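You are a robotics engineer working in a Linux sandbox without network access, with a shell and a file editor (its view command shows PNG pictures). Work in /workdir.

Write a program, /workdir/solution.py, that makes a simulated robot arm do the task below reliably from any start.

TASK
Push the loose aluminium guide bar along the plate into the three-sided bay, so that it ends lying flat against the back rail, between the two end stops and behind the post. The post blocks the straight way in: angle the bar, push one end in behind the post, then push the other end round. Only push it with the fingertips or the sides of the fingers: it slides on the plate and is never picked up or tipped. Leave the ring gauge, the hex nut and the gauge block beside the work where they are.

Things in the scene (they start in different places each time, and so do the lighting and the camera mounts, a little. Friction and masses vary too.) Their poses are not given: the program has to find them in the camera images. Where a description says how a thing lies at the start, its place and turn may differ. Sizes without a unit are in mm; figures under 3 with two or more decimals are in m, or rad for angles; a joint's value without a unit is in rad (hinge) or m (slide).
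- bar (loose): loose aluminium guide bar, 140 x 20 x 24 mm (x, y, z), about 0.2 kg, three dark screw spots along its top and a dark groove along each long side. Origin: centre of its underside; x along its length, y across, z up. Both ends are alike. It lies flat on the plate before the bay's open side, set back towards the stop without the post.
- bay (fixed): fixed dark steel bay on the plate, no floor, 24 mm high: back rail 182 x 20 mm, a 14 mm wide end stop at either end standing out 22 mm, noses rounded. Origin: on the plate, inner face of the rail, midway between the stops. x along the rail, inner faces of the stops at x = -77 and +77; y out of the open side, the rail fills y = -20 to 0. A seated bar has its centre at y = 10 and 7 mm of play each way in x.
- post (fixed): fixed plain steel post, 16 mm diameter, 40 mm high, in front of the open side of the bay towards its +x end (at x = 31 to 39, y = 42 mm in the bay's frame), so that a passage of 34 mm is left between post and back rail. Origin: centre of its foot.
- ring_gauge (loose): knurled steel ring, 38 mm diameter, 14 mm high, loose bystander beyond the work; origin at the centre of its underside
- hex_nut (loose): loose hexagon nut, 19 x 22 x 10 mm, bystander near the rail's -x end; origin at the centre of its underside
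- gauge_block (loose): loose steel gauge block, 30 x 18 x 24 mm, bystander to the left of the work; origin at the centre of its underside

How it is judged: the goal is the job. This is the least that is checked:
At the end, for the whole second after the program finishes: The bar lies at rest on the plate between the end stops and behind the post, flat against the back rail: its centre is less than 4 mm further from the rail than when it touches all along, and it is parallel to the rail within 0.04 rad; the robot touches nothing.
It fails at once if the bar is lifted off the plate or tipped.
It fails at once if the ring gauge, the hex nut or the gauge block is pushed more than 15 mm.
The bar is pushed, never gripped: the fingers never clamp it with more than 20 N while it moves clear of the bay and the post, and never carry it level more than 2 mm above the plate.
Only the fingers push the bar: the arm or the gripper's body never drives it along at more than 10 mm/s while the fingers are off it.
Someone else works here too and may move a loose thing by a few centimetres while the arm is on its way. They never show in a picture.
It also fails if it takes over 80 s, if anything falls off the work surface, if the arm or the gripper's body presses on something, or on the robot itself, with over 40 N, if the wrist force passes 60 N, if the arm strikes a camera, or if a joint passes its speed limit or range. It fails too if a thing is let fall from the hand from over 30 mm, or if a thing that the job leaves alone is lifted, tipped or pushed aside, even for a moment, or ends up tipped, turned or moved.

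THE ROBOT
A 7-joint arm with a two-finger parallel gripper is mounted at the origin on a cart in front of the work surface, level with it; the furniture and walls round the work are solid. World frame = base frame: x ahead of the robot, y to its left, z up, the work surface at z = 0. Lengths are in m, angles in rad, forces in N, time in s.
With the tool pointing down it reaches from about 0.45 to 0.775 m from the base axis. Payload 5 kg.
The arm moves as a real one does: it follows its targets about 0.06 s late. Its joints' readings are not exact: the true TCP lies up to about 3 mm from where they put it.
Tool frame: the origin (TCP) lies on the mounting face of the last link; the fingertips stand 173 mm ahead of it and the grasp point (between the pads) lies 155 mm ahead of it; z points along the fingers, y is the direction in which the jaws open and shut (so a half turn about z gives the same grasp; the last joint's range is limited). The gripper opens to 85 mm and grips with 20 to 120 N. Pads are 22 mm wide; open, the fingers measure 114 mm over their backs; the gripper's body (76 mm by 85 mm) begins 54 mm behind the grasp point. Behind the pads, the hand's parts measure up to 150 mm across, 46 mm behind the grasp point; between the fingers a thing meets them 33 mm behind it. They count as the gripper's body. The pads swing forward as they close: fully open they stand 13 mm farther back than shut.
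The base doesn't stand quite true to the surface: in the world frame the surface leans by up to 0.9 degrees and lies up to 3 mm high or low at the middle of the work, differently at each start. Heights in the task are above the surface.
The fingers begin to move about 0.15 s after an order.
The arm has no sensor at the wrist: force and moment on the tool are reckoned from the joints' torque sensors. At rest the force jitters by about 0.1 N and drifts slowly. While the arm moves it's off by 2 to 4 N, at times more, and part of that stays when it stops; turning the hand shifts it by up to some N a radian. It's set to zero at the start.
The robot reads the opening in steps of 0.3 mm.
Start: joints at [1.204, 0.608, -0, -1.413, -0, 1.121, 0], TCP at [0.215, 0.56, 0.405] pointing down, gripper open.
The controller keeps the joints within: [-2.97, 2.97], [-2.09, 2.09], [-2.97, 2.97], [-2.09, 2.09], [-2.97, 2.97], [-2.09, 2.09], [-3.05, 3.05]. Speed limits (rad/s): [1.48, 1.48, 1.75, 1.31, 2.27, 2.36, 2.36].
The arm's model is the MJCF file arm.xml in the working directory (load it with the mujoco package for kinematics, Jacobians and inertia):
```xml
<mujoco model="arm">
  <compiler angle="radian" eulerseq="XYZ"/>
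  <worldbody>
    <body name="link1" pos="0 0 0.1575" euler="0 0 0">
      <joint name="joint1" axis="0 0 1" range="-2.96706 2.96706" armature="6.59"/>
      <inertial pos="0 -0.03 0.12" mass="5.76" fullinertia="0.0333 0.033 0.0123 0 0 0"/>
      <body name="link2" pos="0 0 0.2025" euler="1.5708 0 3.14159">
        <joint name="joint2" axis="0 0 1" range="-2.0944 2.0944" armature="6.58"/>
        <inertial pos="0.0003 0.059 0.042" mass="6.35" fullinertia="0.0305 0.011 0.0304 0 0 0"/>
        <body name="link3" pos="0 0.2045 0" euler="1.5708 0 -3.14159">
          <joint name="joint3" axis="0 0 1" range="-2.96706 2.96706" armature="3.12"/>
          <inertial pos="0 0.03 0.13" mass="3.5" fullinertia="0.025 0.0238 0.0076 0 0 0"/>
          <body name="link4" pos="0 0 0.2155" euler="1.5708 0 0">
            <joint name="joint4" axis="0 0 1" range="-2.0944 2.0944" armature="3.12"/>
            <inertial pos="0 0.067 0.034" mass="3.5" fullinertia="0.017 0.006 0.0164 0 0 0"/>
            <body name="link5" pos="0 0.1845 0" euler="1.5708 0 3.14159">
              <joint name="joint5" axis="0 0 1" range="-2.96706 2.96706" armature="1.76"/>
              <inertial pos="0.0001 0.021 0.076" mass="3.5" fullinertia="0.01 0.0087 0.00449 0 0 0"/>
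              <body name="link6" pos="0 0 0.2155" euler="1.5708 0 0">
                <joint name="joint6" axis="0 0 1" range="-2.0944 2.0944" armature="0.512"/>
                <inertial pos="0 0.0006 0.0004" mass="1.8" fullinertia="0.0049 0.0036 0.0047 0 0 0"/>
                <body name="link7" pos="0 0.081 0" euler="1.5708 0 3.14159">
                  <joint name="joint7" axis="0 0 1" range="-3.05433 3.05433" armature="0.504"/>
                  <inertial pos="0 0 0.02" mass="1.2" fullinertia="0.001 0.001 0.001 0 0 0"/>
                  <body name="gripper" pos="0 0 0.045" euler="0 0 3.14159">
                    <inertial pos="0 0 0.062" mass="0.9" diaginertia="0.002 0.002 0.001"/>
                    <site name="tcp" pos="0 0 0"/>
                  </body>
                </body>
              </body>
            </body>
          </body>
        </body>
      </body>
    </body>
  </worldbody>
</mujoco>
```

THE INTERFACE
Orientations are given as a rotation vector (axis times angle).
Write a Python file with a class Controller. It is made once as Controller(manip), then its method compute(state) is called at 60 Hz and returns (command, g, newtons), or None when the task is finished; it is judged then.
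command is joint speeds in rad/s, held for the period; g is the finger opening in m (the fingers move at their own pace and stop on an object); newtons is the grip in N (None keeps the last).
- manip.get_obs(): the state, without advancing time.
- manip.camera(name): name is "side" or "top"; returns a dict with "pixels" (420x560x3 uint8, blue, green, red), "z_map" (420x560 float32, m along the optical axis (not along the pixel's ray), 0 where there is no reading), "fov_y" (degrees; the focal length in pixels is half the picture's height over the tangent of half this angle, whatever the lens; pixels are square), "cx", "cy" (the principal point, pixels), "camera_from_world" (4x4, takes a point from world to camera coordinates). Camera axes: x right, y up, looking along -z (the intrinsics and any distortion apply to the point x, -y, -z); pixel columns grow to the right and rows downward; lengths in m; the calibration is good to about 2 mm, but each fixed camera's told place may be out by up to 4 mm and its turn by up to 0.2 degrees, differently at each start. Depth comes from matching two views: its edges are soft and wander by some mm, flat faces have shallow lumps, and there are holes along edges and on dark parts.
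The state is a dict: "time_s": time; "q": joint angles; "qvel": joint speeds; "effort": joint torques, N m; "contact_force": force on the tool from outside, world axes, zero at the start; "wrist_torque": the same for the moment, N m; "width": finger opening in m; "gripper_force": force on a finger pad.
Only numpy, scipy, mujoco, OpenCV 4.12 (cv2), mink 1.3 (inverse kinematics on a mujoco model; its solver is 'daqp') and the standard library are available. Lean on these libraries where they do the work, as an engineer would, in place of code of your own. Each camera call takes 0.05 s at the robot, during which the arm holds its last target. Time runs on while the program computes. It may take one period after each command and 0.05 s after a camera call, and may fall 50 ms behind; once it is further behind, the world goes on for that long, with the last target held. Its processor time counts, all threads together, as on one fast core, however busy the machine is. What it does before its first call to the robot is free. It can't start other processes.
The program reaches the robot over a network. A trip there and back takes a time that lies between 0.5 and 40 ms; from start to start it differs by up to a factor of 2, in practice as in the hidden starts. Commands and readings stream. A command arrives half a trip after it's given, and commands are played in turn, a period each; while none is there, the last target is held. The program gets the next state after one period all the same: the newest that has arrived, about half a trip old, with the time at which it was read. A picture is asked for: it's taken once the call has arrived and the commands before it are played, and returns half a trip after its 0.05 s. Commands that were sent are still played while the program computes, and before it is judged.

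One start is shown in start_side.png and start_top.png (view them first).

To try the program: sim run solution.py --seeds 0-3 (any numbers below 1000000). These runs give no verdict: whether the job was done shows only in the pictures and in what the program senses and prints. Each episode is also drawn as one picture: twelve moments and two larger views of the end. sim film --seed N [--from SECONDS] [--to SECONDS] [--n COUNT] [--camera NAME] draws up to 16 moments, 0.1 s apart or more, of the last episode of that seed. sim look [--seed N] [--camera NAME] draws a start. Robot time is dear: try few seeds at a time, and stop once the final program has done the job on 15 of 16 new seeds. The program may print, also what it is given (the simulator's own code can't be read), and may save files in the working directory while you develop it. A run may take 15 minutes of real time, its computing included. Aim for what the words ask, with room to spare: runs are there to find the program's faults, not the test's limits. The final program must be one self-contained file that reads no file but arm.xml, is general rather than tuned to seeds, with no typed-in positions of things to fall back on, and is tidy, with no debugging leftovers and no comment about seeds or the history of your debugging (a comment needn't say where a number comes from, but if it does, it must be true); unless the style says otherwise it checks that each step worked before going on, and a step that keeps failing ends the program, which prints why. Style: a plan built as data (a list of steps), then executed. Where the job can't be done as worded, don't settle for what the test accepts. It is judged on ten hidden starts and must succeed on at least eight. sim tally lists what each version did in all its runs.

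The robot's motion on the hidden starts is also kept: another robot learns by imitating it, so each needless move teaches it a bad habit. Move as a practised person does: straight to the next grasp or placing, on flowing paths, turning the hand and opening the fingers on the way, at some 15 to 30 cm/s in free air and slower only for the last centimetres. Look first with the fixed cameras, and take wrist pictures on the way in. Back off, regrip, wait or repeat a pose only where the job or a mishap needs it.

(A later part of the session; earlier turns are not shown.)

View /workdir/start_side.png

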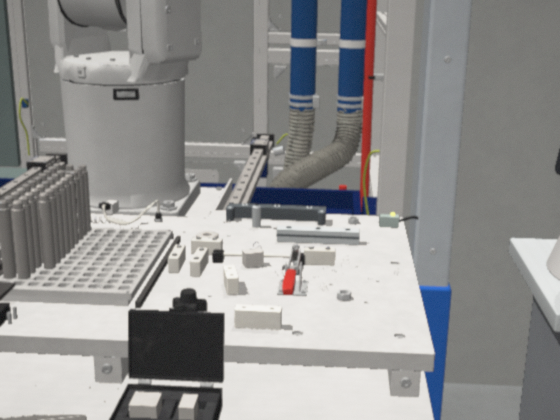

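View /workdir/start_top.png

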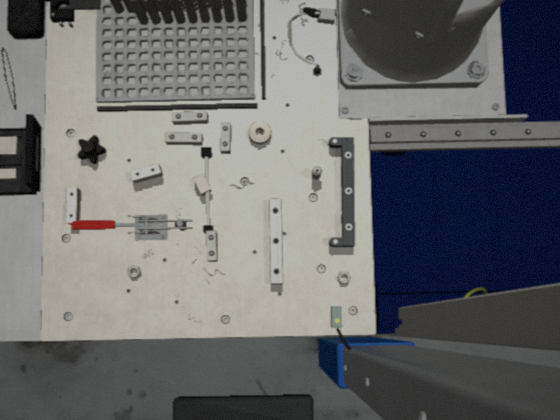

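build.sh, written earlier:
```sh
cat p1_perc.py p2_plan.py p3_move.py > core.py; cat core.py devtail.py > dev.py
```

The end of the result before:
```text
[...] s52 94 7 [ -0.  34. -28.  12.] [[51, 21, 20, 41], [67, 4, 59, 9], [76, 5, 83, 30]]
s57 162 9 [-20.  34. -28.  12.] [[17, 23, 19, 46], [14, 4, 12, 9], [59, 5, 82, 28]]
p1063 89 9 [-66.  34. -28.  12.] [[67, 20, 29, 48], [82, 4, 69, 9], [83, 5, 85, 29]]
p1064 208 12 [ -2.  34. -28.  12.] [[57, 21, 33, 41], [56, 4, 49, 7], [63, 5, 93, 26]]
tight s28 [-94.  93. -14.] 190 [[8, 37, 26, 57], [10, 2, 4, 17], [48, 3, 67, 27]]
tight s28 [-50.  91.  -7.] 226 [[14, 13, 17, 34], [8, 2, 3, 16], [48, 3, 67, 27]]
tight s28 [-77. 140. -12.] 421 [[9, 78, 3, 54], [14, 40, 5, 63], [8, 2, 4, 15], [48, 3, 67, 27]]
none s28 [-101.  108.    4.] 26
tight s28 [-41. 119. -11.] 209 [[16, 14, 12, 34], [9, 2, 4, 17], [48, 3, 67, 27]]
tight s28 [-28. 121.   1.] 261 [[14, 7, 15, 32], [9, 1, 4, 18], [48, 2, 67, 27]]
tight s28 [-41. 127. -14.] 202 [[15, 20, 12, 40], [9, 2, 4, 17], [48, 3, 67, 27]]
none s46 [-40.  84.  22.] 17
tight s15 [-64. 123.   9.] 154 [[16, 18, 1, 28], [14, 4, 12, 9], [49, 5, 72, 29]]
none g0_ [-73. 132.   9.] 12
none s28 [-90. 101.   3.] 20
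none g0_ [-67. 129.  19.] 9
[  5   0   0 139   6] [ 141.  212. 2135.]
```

```bash
cd /workdir; cp core.py solution.py; sim run solution.py --seeds 100-107
```

```bash
cd /workdir; sed -n 296,706p core.py
```

```text
seed 100: ran (12.03 s)
  peaks (forces smoothed over 0.04 s; joint_speed as a share of its limit): {'wrist_N': 8.41, 'joint_speed': 0.7}
  printed:
    done: the bar is seen 2.1 mm off the rail, 4.5 mm off the middle and turned by 0.003 rad
seed 101: ran (12.47 s)
  peaks (forces smoothed over 0.04 s; joint_speed as a share of its limit): {'wrist_N': 11.49, 'joint_speed': 0.7}
  printed:
    done: the bar is seen -1.0 mm off the rail, 4.0 mm off the middle and turned by -0.007 rad
seed 102: ran (12.37 s)
  peaks (forces smoothed over 0.04 s; joint_speed as a share of its limit): {'wrist_N': 7.65, 'joint_speed': 0.71}
  printed:
    done: the bar is seen 1.5 mm off the rail, 2.0 mm off the middle and turned by -0.010 rad
seed 103: ran (12.26 s)
  peaks (forces smoothed over 0.04 s; joint_speed as a share of its limit): {'wrist_N': 8.63, 'joint_speed': 0.81}
  printed:
    done: the bar is seen 0.4 mm off the rail, 4.4 mm off the middle and turned by 0.010 rad
seed 104: ran (12.66 s)
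  peaks (forces smoothed over 0.04 s; joint_speed as a share of its limit): {'wrist_N': 8.01, 'joint_speed': 0.71}
  printed:
    done: the bar is seen 0.1 mm off the rail, 3.3 mm off the middle and turned by -0.009 rad
seed 105: ran (12.43 s)
  peaks (forces smoothed over 0.04 s; joint_speed as a share of its limit): {'wrist_N': 7.55, 'joint_speed': 0.78}
  printed:
    done: the bar is seen 0.4 mm off the rail, 3.8 mm off the middle and turned by 0.004 rad
seed 106: ran (12.35 s)
  peaks (forces smoothed over 0.04 s; joint_speed as a share of its limit): {'wrist_N': 10.41, 'joint_speed': 0.76}
  printed:
    done: the bar is seen 1.5 mm off the rail, 3.6 mm off the middle and turned by 0.003 rad
seed 107: ran (12.12 s)
  peaks (forces smoothed over 0.04 s; joint_speed as a share of its limit): {'wrist_N': 9.11, 'joint_speed': 0.69}
  printed:
    done: the bar is seen 0.3 mm off the rail, 3.9 mm off the middle and turned by -0.020 rad
seed 100 drawn, picture: /workdir/pics/film_48_100.png
seed 101 drawn, picture: /workdir/pics/film_48_101.png
seed 102 drawn, picture: /workdir/pics/film_48_102.png
seed 103 drawn, picture: /workdir/pics/film_48_103.png
seed 104 drawn, picture: /workdir/pics/film_48_104.png
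seed 105 drawn, picture: /workdir/pics/film_48_105.png
seed 106 drawn, picture: /workdir/pics/film_48_106.png
seed 107 drawn, picture: /workdir/pics/film_48_107.png
8 run
```

```text
        height = max(rest[blob].max(), BAR_HEIGHT)
        centre = WORK.xy[0, 0] + centres[label] * WORK.cell
        near = centre[1] > NOSE_Y and gaps(bar, *BAR_HALF, np.array([[*centre, 0]])).min() < 0.065
        if near and stats[label, 2:4].max() * WORK.cell < 2 * BLOCK_HALF[0] + 0.012:
            discs += block_discs(fit_block(top, centre))
            continue
        depth = cv2.distanceTransform(blob.astype(np.uint8), cv2.DIST_L2, 5)
        while depth.max() * WORK.cell > 0.004:
            row, column = np.unravel_index(depth.argmax(), depth.shape)
            discs.append((*WORK.xy[row, column], depth[row, column] * WORK.cell + 0.003, height))
            cv2.circle(depth, (int(column), int(row)), int(depth[row, column]) + 1, 0, -1)

    x, y = np.moveaxis(WORK.xy, -1, 0)
    on_plate = ~own & (np.nan_to_num(heights, nan=-1) > -0.008)
    low = on_plate & (cv2.dilate(solid[labels].astype(np.uint8), np.ones((11, 11))) == 0)
    nuts = roundness(top, NUT) * low
    searches = [(NUT, nuts * (x < -STOP_X) * (y < bar[1]), 0.05),    # by the rail's end
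                (NUT, nuts * (x < 0) * (y > bar[1]), 0.08),          # a stray one, where the fingers come down
                (RING, roundness(top, RING) * on_plate * (x > 0) * (y > POST_Y), 0.065)]
    for kind, score, least in searches:
        if score.max() > least:
            discs.append((*WORK.xy.reshape(-1, 2)[score.argmax()], kind["radius"], kind["height"]))
    return np.array(discs).reshape(-1, 4)


class SideView:
    """Follows the bar in the side camera, which is first aligned with the top camera."""

    # Each mark is a point and the points round it that it is compared with.
    SPOTS = np.array([(x + dx, 0, SPOT_HEIGHT + dz) for x in (-SPOT_PITCH, 0, SPOT_PITCH)
                      for dx, dz in ((0, 0), (-0.009, 0), (0.009, 0), (0, -0.0035), (0, 0.0035))])
    GROOVE = np.array([(x, BAR_HALF[1], GROOVE_HEIGHT + dz) for x in np.linspace(-0.066, 0.066, 23)
                       for dz in (0, -0.004, 0.004)])
    MARKS = np.vstack([SPOTS, GROOVE])
    PINS = np.array([(x + dx, PIN_Y, BAR_HEIGHT) for x in (-STOP_X, STOP_X) for dx in (0, -0.0045, 0.0045)])

    def __init__(self, shot, bay, bar):
        """Fit a shift in x, a shift in z and the plate's two slopes, so that the bar and the pins of
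        the bay show where the top camera found them."""
        picture = Picture(shot, frame_of(bay))
        points = np.vstack([place(bar, self.MARKS), self.PINS])

        def score(fits):
            fits = np.pad(fits, ((0, 0), (0, 4 - fits.shape[1])))
            moved = np.tile(points, (len(fits), 1, 1))
            moved[..., 0] += fits[:, :1]
            moved[..., 2] += fits[:, 1:2] + fits[:, 2:] @ points[:, :2].T
            shade = picture.shade_at(moved)
            pins = np.exp(shade[:, len(self.MARKS):]).reshape(-1, 2, 3)
            pins = np.clip(pins[..., 0] - pins[..., 1:].max(-1), 0, None).mean(1) / 100
            return self.match(shade[:, :len(self.MARKS)]) + 0.5 * pins - 20 * (fits[:, 2:] ** 2).sum(1)

        shift = best_near(score, np.zeros(2), (0.020, 0.018), (0.001, 0.001))
        fit = best_near(score, np.r_[shift, 0, 0], (0.001, 0.003, 0.024, 0.024), (0.001, 0.0006, 0.006, 0.006))
        correction = np.eye(4)
        correction[0, 3], correction[2, 3], correction[2, :2] = fit[0], fit[1], fit[2:]
        self.frame = frame_of(bay) @ correction
        self.x_disagreement = fit[0]

    def contrasts(self, shade):
        """How dark each spot and each piece of the groove is against its surroundings."""
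        spots = shade[:, :len(self.SPOTS)].reshape(len(shade), -1, 5)
        spots = np.minimum(spots[..., 1:3].min(-1) - spots[..., 0], 2 * (spots[..., 3:].max(-1) - spots[..., 0]))
        groove = shade[:, len(self.SPOTS):].reshape(len(shade), -1, 3)
        groove = np.minimum(groove[..., 1:].mean(-1) - groove[..., 0], 2 * (groove[..., 1:].min(-1) - groove[..., 0]))
        return np.clip(spots, 0, 0.7), np.clip(groove, 0, None)

    def match(self, shade):
        """The groove gives the bar's line; the spots say where along it the bar is."""
        spots, groove = self.contrasts(shade)
        return groove.mean(1) + 0.3 * spots.mean(1)

    def track(self, shot, expected, spans, spots_wanted):
        """Pose of the bar near where it is expected, if enough of its marks show."""
        picture = Picture(shot, self.frame)

        def score(poses):
            surprise = np.minimum(100 * (poses[:, 0] - expected[0]) ** 2, 0.015)
            return self.match(picture.shade_at(place(poses, self.MARKS))) - surprise

        bar = best_near(score, expected, spans, (0.002, 0.002, 0.02))
        spots, groove = self.contrasts(picture.shade_at(place(bar[None], self.MARKS)))
        spots_seen, groove_seen = (spots > 0.12).sum(), (groove > 0.08).mean()
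        if spots_seen < spots_wanted or groove_seen < 0.6 - 0.2 * spots_seen:
            raise Trouble("the bar is not where it was expected")
        return bar


# ---------------------------------------------------------------- planning the strokes

FINGER_WIDTH, FINGER_THICKNESS = 0.022, 0.0145
SHUT = 0.005          # opening at which both pads still meet the bar's end
REACH_MIN = 0.43      # the wrist comes no nearer to the base axis; for less the hand leans
SAMPLES = np.linspace(0, 1, 13)
TIGHT = 120           # cost of a way in that leaves only a few millimetres of room

# The poses of bar and hand along a stroke, and the opening of the fingers, which lie along the hand's x.
# The hand's first pose is where the fingers come down, a little short of the bar.
Stroke = namedtuple("Stroke", "name bar hand opening")

# What shapes the strokes: least, most and usual value, and the cost of a unit away from the usual.
SHAPE = dict(
    back=(0.005, 0.070, 0.030, 0),             # length of the back stroke
    front0=(0, 0.45, 0.08, 0), front1=(0, 0.45, 0.08, 0), front2=(0, 0.45, 0.08, 0),    # pace of each end
    rear0=(0, 0.30, 0.03, 0), rear1=(0, 0.30, 0.03, 0), rear2=(0, 0.30, 0.03, 0),
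    drag=(-0.35, 0.35, 0.0, 5),                # lengthwise to crosswise travel, within the pads' friction
    front_pad=(0.025, 0.050, 0.034, 150),      # where along the bar the spread pads' faces are;
    rear_pad=(-0.050, -0.018, -0.028, 80),     # the front one needs leverage to turn it
    standoff=(0.002, 0.013, 0.012, 900),
    bend1=(-0.35, 0.35, 0.0, 10), bend2=(-0.35, 0.35, 0.0, 10),    # of the slide
    pinch=(0.001, SHUT + 0.001, SHUT, 700),    # opening for slide and seat: less where it is narrow
    end_angle=(-0.30, -0.17, -0.235, 20),      # of the bar when it meets the far stop
    press=(-0.058, 0.008, -0.030, 50),         # where along the bar it is pushed round
)
Shape = namedtuple("Shape", SHAPE)
LEAST, MOST, USUAL, COST = np.array(list(SHAPE.values())).T


def bezier(*values):
    """Bezier curves (n, samples) from control values (n, 1)."""
    while len(values) > 1:
        values = [a + (b - a) * SAMPLES for a, b in zip(values, values[1:])]
    return values[0]


def integral(rates):
    return cumulative_trapezoid(rates, SAMPLES, initial=0)


def front_corner(bar):
    return shifted(bar, BAR_HALF[0], -BAR_HALF[1])


def make_stroke(name, bar, hand, standoff, opening):
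    """The fingers push with their sides, towards the hand's -y for a positive standoff."""
    hand = np.concatenate([shifted(hand[:, :1], 0, standoff), hand], 1)
    return Stroke(name, bar, hand, np.broadcast_to(opening, (len(bar), 1)))


def back_stroke(bar, shape):
    """Straight back along its length, to make room where something stands in the way."""
    poses = shifted(bar, -shape.back * SAMPLES)
    return make_stroke("back", poses, shifted(poses, BAR_HALF[0] + FINGER_WIDTH / 2, 0, -np.pi / 2), 0.011, SHUT)


def angle_stroke(bar, shape):
    """Fingers on either side of the bar's middle carry it along as long as neither end goes backwards."""
    front, rear = bezier(shape.front0, shape.front1, shape.front2), bezier(shape.rear0, shape.rear1, shape.rear2)
    across, along = -(front + rear) / 2, shape.drag * 2 * front * rear / (front + rear + 1e-6)
    turn = bar[..., 2] - integral(front - rear) / (2 * BAR_HALF[0])
    poses = np.stack([bar[..., 0] + integral(along * np.cos(turn) - across * np.sin(turn)),
                      bar[..., 1] + integral(along * np.sin(turn) + across * np.cos(turn)), turn], -1)
    hand = shifted(poses, (shape.front_pad + shape.rear_pad) / 2, BAR_HALF[1] + FINGER_WIDTH / 2)
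    return make_stroke("angle", poses, hand, shape.standoff, np.minimum(shape.front_pad - shape.rear_pad, 0.085))


def slide_stroke(bar, shape):
    """The front end runs on in the direction of the bar, then along the rail; the rear end steers."""
    first, last = bar[..., 2], shape.end_angle
    turn = bezier(first, (2 * first + last) / 3 + shape.bend1, (first + 2 * last) / 3 + shape.bend2, last)
    x, y, _ = np.moveaxis(front_corner(bar), -1, 0)
    run = np.maximum(STOP_FACE + 2 * BAR_HALF[1] * np.sin(last) - x, 0.002)
    y = np.maximum(y + run * integral(np.tan(turn.clip(-1.2, 1.2))), 0)
    poses = shifted(np.stack([x + run * SAMPLES, y, turn], -1), -BAR_HALF[0], BAR_HALF[1])
    return make_stroke("slide", poses, shifted(poses, -BAR_HALF[0] - FINGER_WIDTH / 2, 0.001, -np.pi / 2), -0.011, shape.pinch)


def seat_stroke(bar, shape):
    """The bar swings about its front corner."""
    swing = front_corner(bar) * np.column_stack([np.ones_like(SAMPLES), 1 - SAMPLES, 1 - SAMPLES])
    poses = shifted(swing, -BAR_HALF[0], BAR_HALF[1])
    return make_stroke("seat", poses, shifted(poses, shape.press, BAR_HALF[1] + FINGER_WIDTH / 2), 0.007, shape.pinch)


# For each stroke: its model; the first entry of SHAPE that belongs to it; the gaps wished for between
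# bar and bystanders, bar and bay, fingers and bystanders, fingers and bay; the fingertips' height;
# the speed; and, where it ends against the bay, how far before and past that place it feels its way.
Kind = namedtuple("Kind", "model first_shape wishes tip_height speed feel")
KINDS = dict(
    back=Kind(back_stroke, "back", (0.012, 0.012, 0.012, 0.012), 0.011, 0.08, None),
    angle=Kind(angle_stroke, "front0", (0.016, 0.014, 0.012, 0.014), 0.011, 0.09, None),
    slide=Kind(slide_stroke, "bend1", (0.014, 0.008, 0.012, 0.010), 0.013, 0.11, 0.010),
    seat=Kind(seat_stroke, "press", (0.010, 0.003, 0.012, 0.010), 0.011, 0.07, 0.006),
)
ORDER = list(KINDS)

Way = namedtuple("Way", "cost room shape strokes")    # a way into the bay; room is its least gap


def open_entries(stage):
    """The entries of SHAPE that are still to be chosen at a stage."""
    return slice(Shape._fields.index(KINDS[stage].first_shape), None)


class Planner:
    """Shapes the strokes so that bar and fingers keep well clear of everything."""

    def __init__(self, bay, post_x, bystanders):
        self.bay = bay
        stop = [(-STOP_X, y, STOP_RADIUS, BAR_HEIGHT) for y in (NOSE_Y, 0.005, -0.005)]
        self.fixed = np.array([(post_x, POST_Y, POST_RADIUS, POST_HEIGHT)] + stop)
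        near = (bystanders[:, 0] < 0.10) & (bystanders[:, 1] > -0.03)
        self.loose = np.vstack([bystanders[near], (1, 1, 0, 0)])    # a far-off disc keeps it from being empty

    @staticmethod
    def strokes(stage, bar, shapes):
        """The strokes from a stage on, for each row of the shapes."""
        shape, bars = Shape(*shapes.T[..., None]), np.tile(bar, (len(shapes), 1, 1))
        strokes = []
        for name in ORDER[ORDER.index(stage):]:
            strokes.append(KINDS[name].model(bars, shape))
            bars = strokes[-1].bar[:, -1:]
        return strokes

    def clearances(self, stroke):
        """The gaps along a stroke, in the order of its wishes."""
        aside = (stroke.opening + FINGER_THICKNESS) / 2
        fingers = np.concatenate([shifted(stroke.hand, side * aside) for side in (-1, 1)], -2)
        finger = FINGER_THICKNESS / 2, FINGER_WIDTH / 2
        below_tips = self.loose[:, 3] < KINDS[stroke.name].tip_height - 0.002
        return [gap.min(-1) for gap in (
            gaps(stroke.bar[..., 1:, :], *BAR_HALF, self.loose), gaps(stroke.bar[..., 1:, :], *BAR_HALF, self.fixed),
            gaps(fingers, *finger, self.loose) + 0.007 * below_tips, gaps(fingers, *finger, self.fixed))]

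    def least_gap(self, strokes):
        return min(gap.min() for stroke in strokes for gap in self.clearances(stroke))

    def residuals(self, stage, bar, shapes):
        """What is to be made small, weighed like millimetres of clearance wanting."""
        shape = Shape(*shapes.T[..., None])
        terms = [((shapes - USUAL) * COST)[:, open_entries(stage)]]
        for stroke in self.strokes(stage, bar, shapes):
            for gap, wish in zip(self.clearances(stroke), KINDS[stroke.name].wishes):
                terms.append(700 * np.maximum(wish - gap, 0) + 2000 * np.maximum(0.004 - gap, 0))
            off_rail = front_corner(stroke.bar)[..., 1]
            reach = np.linalg.norm(place(self.bay, stroke.hand[:, [0, -1], :2].reshape(-1, 2)), axis=-1).reshape(-1, 2)
            if stroke.name == "back":
                terms.append(30 * shape.back)
            elif stroke.name == "angle":
                paces = np.stack([(shape.front0, shape.front1, shape.front2), (shape.rear0, shape.rear1, shape.rear2)])
                terms += [*8 * paces.reshape(6, -1, 1), *20 * np.diff(paces, axis=1).reshape(4, -1, 1),    # short and even
                          1000 * np.maximum(0.014 - off_rail, 0),
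                          2000 * np.maximum(0.004 - shape.standoff, 0),
                          300 * np.maximum(REACH_MIN - reach, 0)]                # upright, so both tips are low
            elif stroke.name == "slide":
                travel = np.maximum(np.diff(stroke.bar[..., 0]), 0.001)
                steering = 2 * BAR_HALF[0] * np.diff(stroke.bar[..., 2]) / travel
                terms += [2 * steering, 30 * np.maximum(abs(steering) - 0.45, 0),
                          500 * off_rail[:, -4:],                                # guided by the rail in good time
                          20 * (stroke.bar[:, :1, 2] + 0.37),
                          30 * np.maximum(REACH_MIN - reach, 0) + 300 * np.maximum(0.32 - reach, 0)]
        return np.hstack(terms)

    def improve(self, stage, bar, shape):
        """The best way from a stage on that is near the given shape."""
        free = open_entries(stage)
        scale = (MOST - LEAST)[free]

        def residuals(rows):
            shapes = np.tile(shape, (len(rows), 1))
            shapes[:, free] = rows
            return self.residuals(stage, bar, shapes)

        def jacobian(x):
            values = residuals(np.vstack([x, x + np.diag(1e-4 * scale)]))
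            return (values[1:] - values[0]).T / (1e-4 * scale)

        fit = least_squares(lambda x: residuals(x[None])[0], shape[free], jacobian, (LEAST[free], MOST[free]),
                            x_scale=scale, ftol=5e-3, max_nfev=30)
        shape = np.r_[shape[:free.start], fit.x]
        strokes = [Stroke(s.name, s.bar[0], s.hand[0], s.opening[0, 0]) for s in self.strokes(stage, bar, shape[None])]
        return Way(fit.cost, self.least_gap(strokes), shape, strokes)

    def search(self, stage, bar):
        """The best way with an even push or, where that is tight, the best of many others."""
        def improved(trials, count):
            costs = (self.residuals(stage, bar, trials) ** 2).sum(1)
            return [self.improve(stage, bar, trial) for trial in trials[np.argsort(costs)[:count]]]

        paces = lattice(np.linspace(0.01, 0.13, 9), np.linspace(0.003, 0.07, 6))
        even = np.tile(USUAL, (len(paces), 1))
        even[:, Shape._fields.index("front0"):Shape._fields.index("drag")] = np.repeat(paces, 3, axis=1)
        ways = improved(even, 1)
        if ways[0].cost > TIGHT:
            spread = np.random.default_rng(0).random((300, len(SHAPE)))
            ways += improved((LEAST + (MOST - LEAST) * spread + ways[0].shape) / 2, 3)
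        return min(ways, key=lambda way: way.cost)

    def way_in(self, bar, so_far, may_slide):
        """The way in from where the bar lies. It keeps to the way taken so far, if that still fits."""
        shape = so_far.shape if so_far else USUAL
        x, y, turn = front_corner(bar)
        if x - 2 * BAR_HALF[0] > 0.0015 - STOP_FACE and y < 0.012:
            return self.improve("seat", bar, shape)
        enough = np.clip(so_far.room - 0.002, -0.001, 0.002) if so_far else 0.001
        if may_slide and turn < -0.1:
            way = self.improve("slide", bar, shape)
            if way.room > enough and front_corner(way.strokes[0].bar[-1])[1] < 0.003:
                return way
        if so_far:
            way = self.improve("angle", bar, shape)
            if way.room > enough and way.cost < so_far.cost + TIGHT / 2:
                return way
        way = self.search("angle", bar)
        if way.cost > TIGHT:
            longer = self.search("back", bar)
            if longer.cost + TIGHT < way.cost:
                way = longer
        if way.room < min(enough, 0.001):
            raise GiveUp("no way into the bay was found that leaves the things beside it untouched")
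        return way


# ---------------------------------------------------------------- moving the arm

TIP_AHEAD = 0.173          # of the TCP, fingers shut
TOUCH_ABOVE_TIP = 0.012    # the hand leans about this point of its axis, level with the bar's top
WRIST_BEHIND = 0.126       # from the TCP to the middle of the wrist
FINGER_LINK, FINGER_SWING_SHUT = 0.057, -0.103    # the pads swing on links of this length, from this angle
JOINT_SPEEDS = np.array([1.48, 1.48, 1.75, 1.31, 2.27, 2.36, 2.36])
FREE_SPEED, LANDING_SPEED, WARY_SPEED, FEELING_SPEED = 0.29, 0.09, 0.03, 0.018
TURNING_SPEED, ACCELERATION = 1.75, 0.9
GRIP = 20.0
CONTACT_FORCE, LANDING_FORCE, BUMP_FORCE = 6.0, 8.0, 14.0
LAG_PERIODS = 7            # by so much a force reading is behind the commands

# Columns of a path: world position of the fingertips, turn of the jaws, opening, and speed limit.
X, Y, Z, TURN, OPENING, SPEED = range(6)


def tip_ahead(opening):
    swing = np.arcsin(np.sin(FINGER_SWING_SHUT) + opening / 2 / FINGER_LINK)
    return TIP_AHEAD - FINGER_LINK * (np.cos(FINGER_SWING_SHUT) - np.cos(swing))


def distances(points):
    return np.r_[0, np.cumsum(np.linalg.norm(np.diff(points[:, :3], axis=0), axis=1))]


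def rounded(corners, radii):
    """Points a millimetre apart along a polyline whose corners are rounded off."""
    corners, t = np.array(corners), np.linspace(0, 1, 40)[:, None]
    pieces = [corners[:1]]
    for before, corner, after, radius in zip(corners, corners[1:], corners[2:], radii):
        start, end = (corner + (other - corner) * min(0.5, radius / (np.linalg.norm(other - corner) + 1e-9))
                      for other in (before, after))
        pieces.append((1 - t) ** 2 * start + 2 * t * (1 - t) * corner + t ** 2 * end)
    points = np.vstack(pieces + [corners[-1:]])
    along = distances(points)
    even = np.linspace(0, along[-1], int(along[-1] / 0.001) + 3)
    return np.column_stack([np.interp(even, along, column) for column in points.T])


def timed(path):
    """The path once every control period, as fast as its limits allow, and how far along it each row is."""
    points = path[:, :OPENING] * (1, 1, 1, 0.07)    # turning counts as travel, so that it starts as gently
    steps = np.linalg.norm(np.diff(points, axis=0), axis=1)
    along, travelled = np.r_[0, np.cumsum(steps)], distances(path)
    tangent = gaussian_filter1d(np.gradient(points, along, axis=0), 1.5, axis=0)
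    curvature = np.linalg.norm(np.gradient(tangent, along, axis=0), axis=1)
    speed = np.min([path[:, SPEED] / np.gradient(travelled, along), np.sqrt(ACCELERATION / (curvature + 1e-6)),
                    TURNING_SPEED / (abs(np.gradient(path[:, TURN], along)) + 1e-6)], 0)
    speed[[0, -1]] = 0
    room = 2 * ACCELERATION * along
    speed = np.sqrt(np.minimum(np.minimum.accumulate(speed ** 2 - room) + room,
                               np.minimum.accumulate((speed ** 2 + room)[::-1])[::-1] - room).clip(0))
    times = np.r_[0, np.cumsum(2 * steps / (speed[1:] + speed[:-1]))]
    reached = uniform_filter1d(np.interp(np.arange(-DT, times[-1] + 3 * DT, DT), times, along), 5, mode="nearest")
    return np.column_stack([np.interp(reached, along, column) for column in path.T]), np.interp(reached, along, travelled)


class Arm:
    """Turns wanted poses of the fingertips into joint speeds."""

    def __init__(self):
        model = mujoco.MjModel.from_xml_path("arm.xml")
        self.target = mink.Configuration(model)
        self.hand_task = mink.FrameTask("tcp", "site", 1.0, 0.5)
        self.elbow_task = mink.PostureTask(model, [0, 0, 0.02, 0, 0, 0, 0])
        self.limits = [mink.ConfigurationLimit(model, min_distance_from_limits=0.02),
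                       mink.VelocityLimit(model, {f"joint{i + 1}": 0.9 * v for i, v in enumerate(JOINT_SPEEDS)})]

    def start(self, state):
        self.target.update(np.array(state["q"]))
        tcp = self.target.get_transform_frame_to_world("tcp", "site")
        jaws = tcp.rotation().as_matrix()[:, 1]
        self.opening = min(state["width"], 0.085)
        tip = tcp.translation() - (0, 0, tip_ahead(self.opening))
        self.pose = np.r_[tip, np.arctan2(jaws[1], jaws[0]), self.opening]
        self.first_bearing = np.arctan2(tip[1], tip[0])

    def command(self, pose):
        """The command that takes the target to a row of a path in one period."""
        radius, bearing = np.hypot(pose[X], pose[Y]), np.arctan2(pose[Y], pose[X])
        ahead = tip_ahead(pose[OPENING]) - TOUCH_ABOVE_TIP
        lean = np.arcsin(0.005 * np.logaddexp(0, (REACH_MIN - radius) / 0.005) / (ahead + WRIST_BEHIND))
        upright = Rotation.from_euler("xz", (np.pi, pose[TURN] + np.pi / 2))
        turned = (Rotation.from_rotvec(lean * np.array([-np.sin(bearing), np.cos(bearing), 0])) * upright).as_matrix()
        dip = abs(turned[2, 0]) * FINGER_WIDTH / 2 + abs(turned[2, 1]) * pose[OPENING] / 2
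        touch = pose[:3] + (0, 0, dip - TOUCH_ABOVE_TIP * turned[2, 2])
        self.hand_task.set_target(mink.SE3.from_rotation_and_translation(
            mink.SO3.from_matrix(turned), touch - ahead * turned[:, 2]))
        # The elbow trails behind as the arm swings to the work, away from the uprights on its right.
        self.elbow_task.set_target(np.array([0, 0, 0.33 * (bearing - self.first_bearing), 0, 0, 0, 0]))
        speeds = mink.solve_ik(self.target, [self.hand_task, self.elbow_task], DT, "daqp", 1e-6, limits=self.limits)
        self.target.integrate_inplace(speeds, DT)
        self.pose = pose[:SPEED].copy()
        return speeds, self.opening, GRIP


def swing_point(start, end):
```

```bash
cd /workdir; sim run solution.py --seeds 108-115 | grep -v drawn; python - <<'E'
import cv2,glob,numpy as np
r=[]
for s in range(100,116):
    im=cv2.imread(sorted(glob.glob(f'pics/film_*_{s}.png'))[-1]);c=cv2.resize(im[845:985,770:1020],None,fx=1.9,fy=1.9,interpolation=cv2.INTER_CUBIC);cv2.putText(c,str(s),(5,25),0,.8,(0,0,255),2);r.append(c)
cv2.imwrite('a.png',np.vstack([np.hstack(r[i:i+4]) for i in range(0,16,4)]))
E
```

View /workdir/a.png

```text
seed 108: ran (11.92 s)
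  peaks (forces smoothed over 0.04 s; joint_speed as a share of its limit): {'wrist_N': 9.07, 'joint_speed': 0.71}
  printed:
    done: the bar is seen 0.9 mm off the rail, 3.6 mm off the middle and turned by 0.000 rad
seed 109: ran (12.22 s)
  peaks (forces smoothed over 0.04 s; joint_speed as a share of its limit): {'wrist_N': 9.67, 'joint_speed': 0.7}
  printed:
    done: the bar is seen 0.0 mm off the rail, 4.0 mm off the middle and turned by -0.014 rad
seed 110: ran (12.16 s)
  peaks (forces smoothed over 0.04 s; joint_speed as a share of its limit): {'wrist_N': 10.05, 'joint_speed': 0.73}
  printed:
    done: the bar is seen -0.1 mm off the rail, 3.7 mm off the middle and turned by -0.001 rad
seed 111: ran (11.83 s)
  peaks (forces smoothed over 0.04 s; joint_speed as a share of its limit): {'wrist_N': 8.86, 'joint_speed': 0.7}
  printed:
    done: the bar is seen 1.1 mm off the rail, 4.2 mm off the middle and turned by -0.001 rad
seed 112: ran (12.66 s)
  peaks (forces smoothed over 0.04 s; joint_speed as a share of its limit): {'wrist_N': 9.68, 'joint_speed': 0.71}
  printed:
    done: the bar is seen -0.9 mm off the rail, 3.5 mm off the middle and turned by -0.015 rad
seed 113: ran (11.94 s)
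  peaks (forces smoothed over 0.04 s; joint_speed as a share of its limit): {'wrist_N': 7.42, 'joint_speed': 0.8}
  printed:
    done: the bar is seen 0.4 mm off the rail, 3.9 mm off the middle and turned by -0.002 rad
seed 114: ran (12.62 s)
  peaks (forces smoothed over 0.04 s; joint_speed as a share of its limit): {'wrist_N': 9.25, 'joint_speed': 0.69}
  printed:
    done: the bar is seen 0.4 mm off the rail, 4.4 mm off the middle and turned by -0.006 rad
seed 115: ran (12.14 s)
  peaks (forces smoothed over 0.04 s; joint_speed as a share of its limit): {'wrist_N': 9.98, 'joint_speed': 0.8}
  printed:
    done: the bar is seen 1.1 mm off the rail, 4.4 mm off the middle and turned by 0.006 rad
8 run
```

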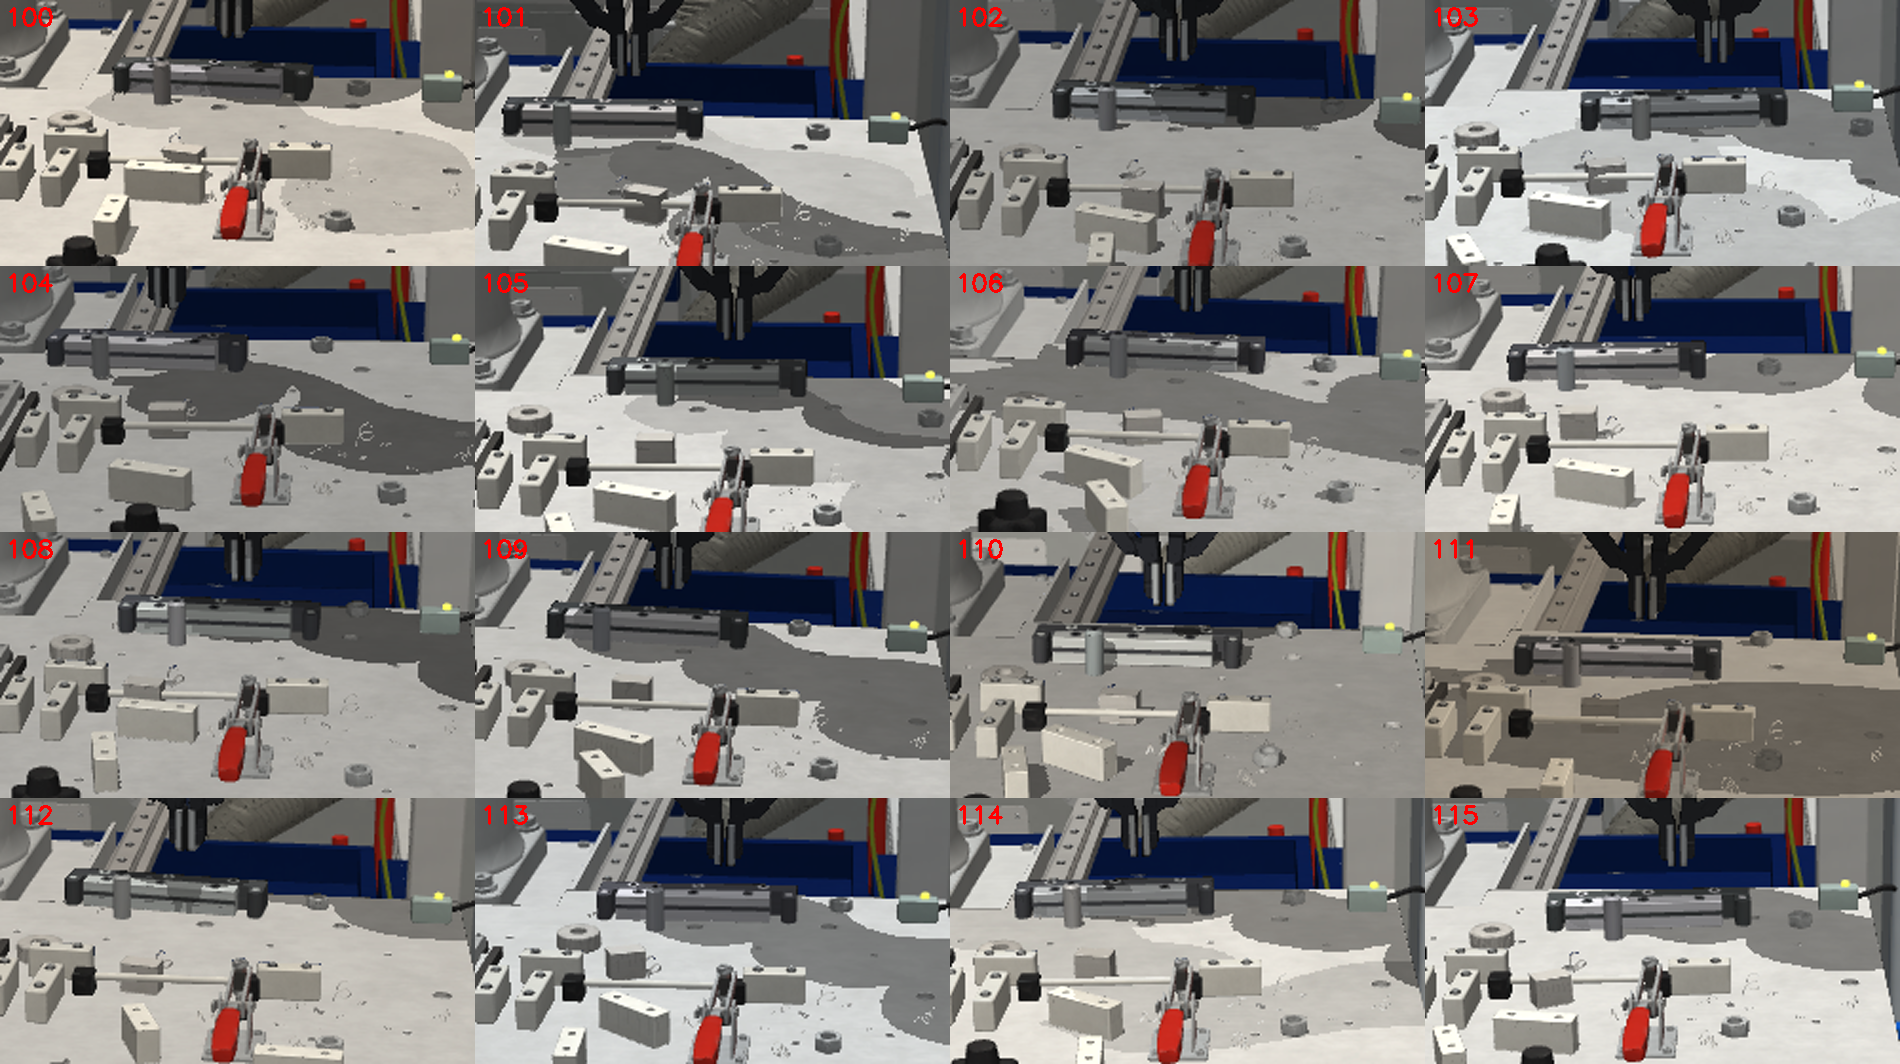

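```bash
cd /workdir; grep -n -i -E 'seed|debug|\.last\b|pickle|open\(|print\(' solution.py; wc -l solution.py; mkdir -p dev && mv p1_perc.py p2_plan.py p3_move.py core.py dev.py devtail.py build.sh dry.py f[abc].py t[0-9].py v*.py ld.py grab.* probe.py *.pkl r1.log a.png b.png data looks dev/; ls; sim tally
```

```text
251:def footprint(pose, half_x, half_y):
284:    own = footprint(bar, *(BAR_HALF + blurred))
285:    own |= footprint((0, -0.010, 0), STOP_X + STOP_RADIUS + blurred, 0.010 + blurred)
287:        own |= footprint((x, 0.011, 0), STOP_RADIUS + blurred, 0.011 + blurred)
288:    own |= footprint((post_x, POST_Y, 0), POST_RADIUS + blurred, POST_RADIUS + blurred)
767:                    print(f"done: the bar is seen {1000 * (y - BAR_HALF[1]):.1f} mm off the rail, "
773:            print(f"stopped: {reason}")
796:        print(f"{self.state['time_s']:.1f} s: {mishap}")
990 solution.py
arm.xml
dev
pics
solution.py
start_side.png
start_top.png
version 1, grab.py: 6 runs, on seeds 0-5; peak wrist force 0 N, highest fall 0 mm, largest shift of a thing to be left alone 0 mm
version 2, probe.py: 5 runs, on seeds 10-14; peak wrist force 10 N, highest fall 0 mm, largest shift of a thing to be left alone 0 mm
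version 3, grab.py: 12 runs, on seeds 12-13,15,17,20,25,28,31,36,46,52,57; peak wrist force 0 N, highest fall 0 mm, largest shift of a thing to be left alone 0 mm
version 4, dev.py: 3 runs, on seeds 0-2; peak wrist force 10 N, highest fall 0 mm, largest shift of a thing to be left alone 0 mm
version 5, dev.py: 5 runs, on seeds 12-13,15,28,31; peak wrist force 11 N, highest fall 0 mm, largest shift of a thing to be left alone 2 mm
version 6, fa.py: 1 runs, on seeds 3; peak wrist force 9 N, highest fall 0 mm, largest shift of a thing to be left alone 0 mm
version 7, fb.py: 1 runs, on seeds 4; peak wrist force 7 N, highest fall 0 mm, largest shift of a thing to be left alone 0 mm
version 8, fc.py: 1 runs, on seeds 0; peak wrist force 71 N, highest fall 0 mm, largest shift of a thing to be left alone 0 mm
version 9, dev.py: 2 runs, on seeds 13,28; peak wrist force 9 N, highest fall 0 mm, largest shift of a thing to be left alone 0 mm
version 10, fc.py: 1 runs, on seeds 0; peak wrist force 17 N, highest fall 0 mm, largest shift of a thing to be left alone 0 mm
version 11, dev.py: 3 runs, on seeds 13,21,46; peak wrist force 9 N, highest fall 0 mm, largest shift of a thing to be left alone 0 mm
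version 12, solution.py as it stands: 16 runs, on seeds 100-115; peak wrist force 12 N, highest fall 0 mm, largest shift of a thing to be left alone 0 mm
```

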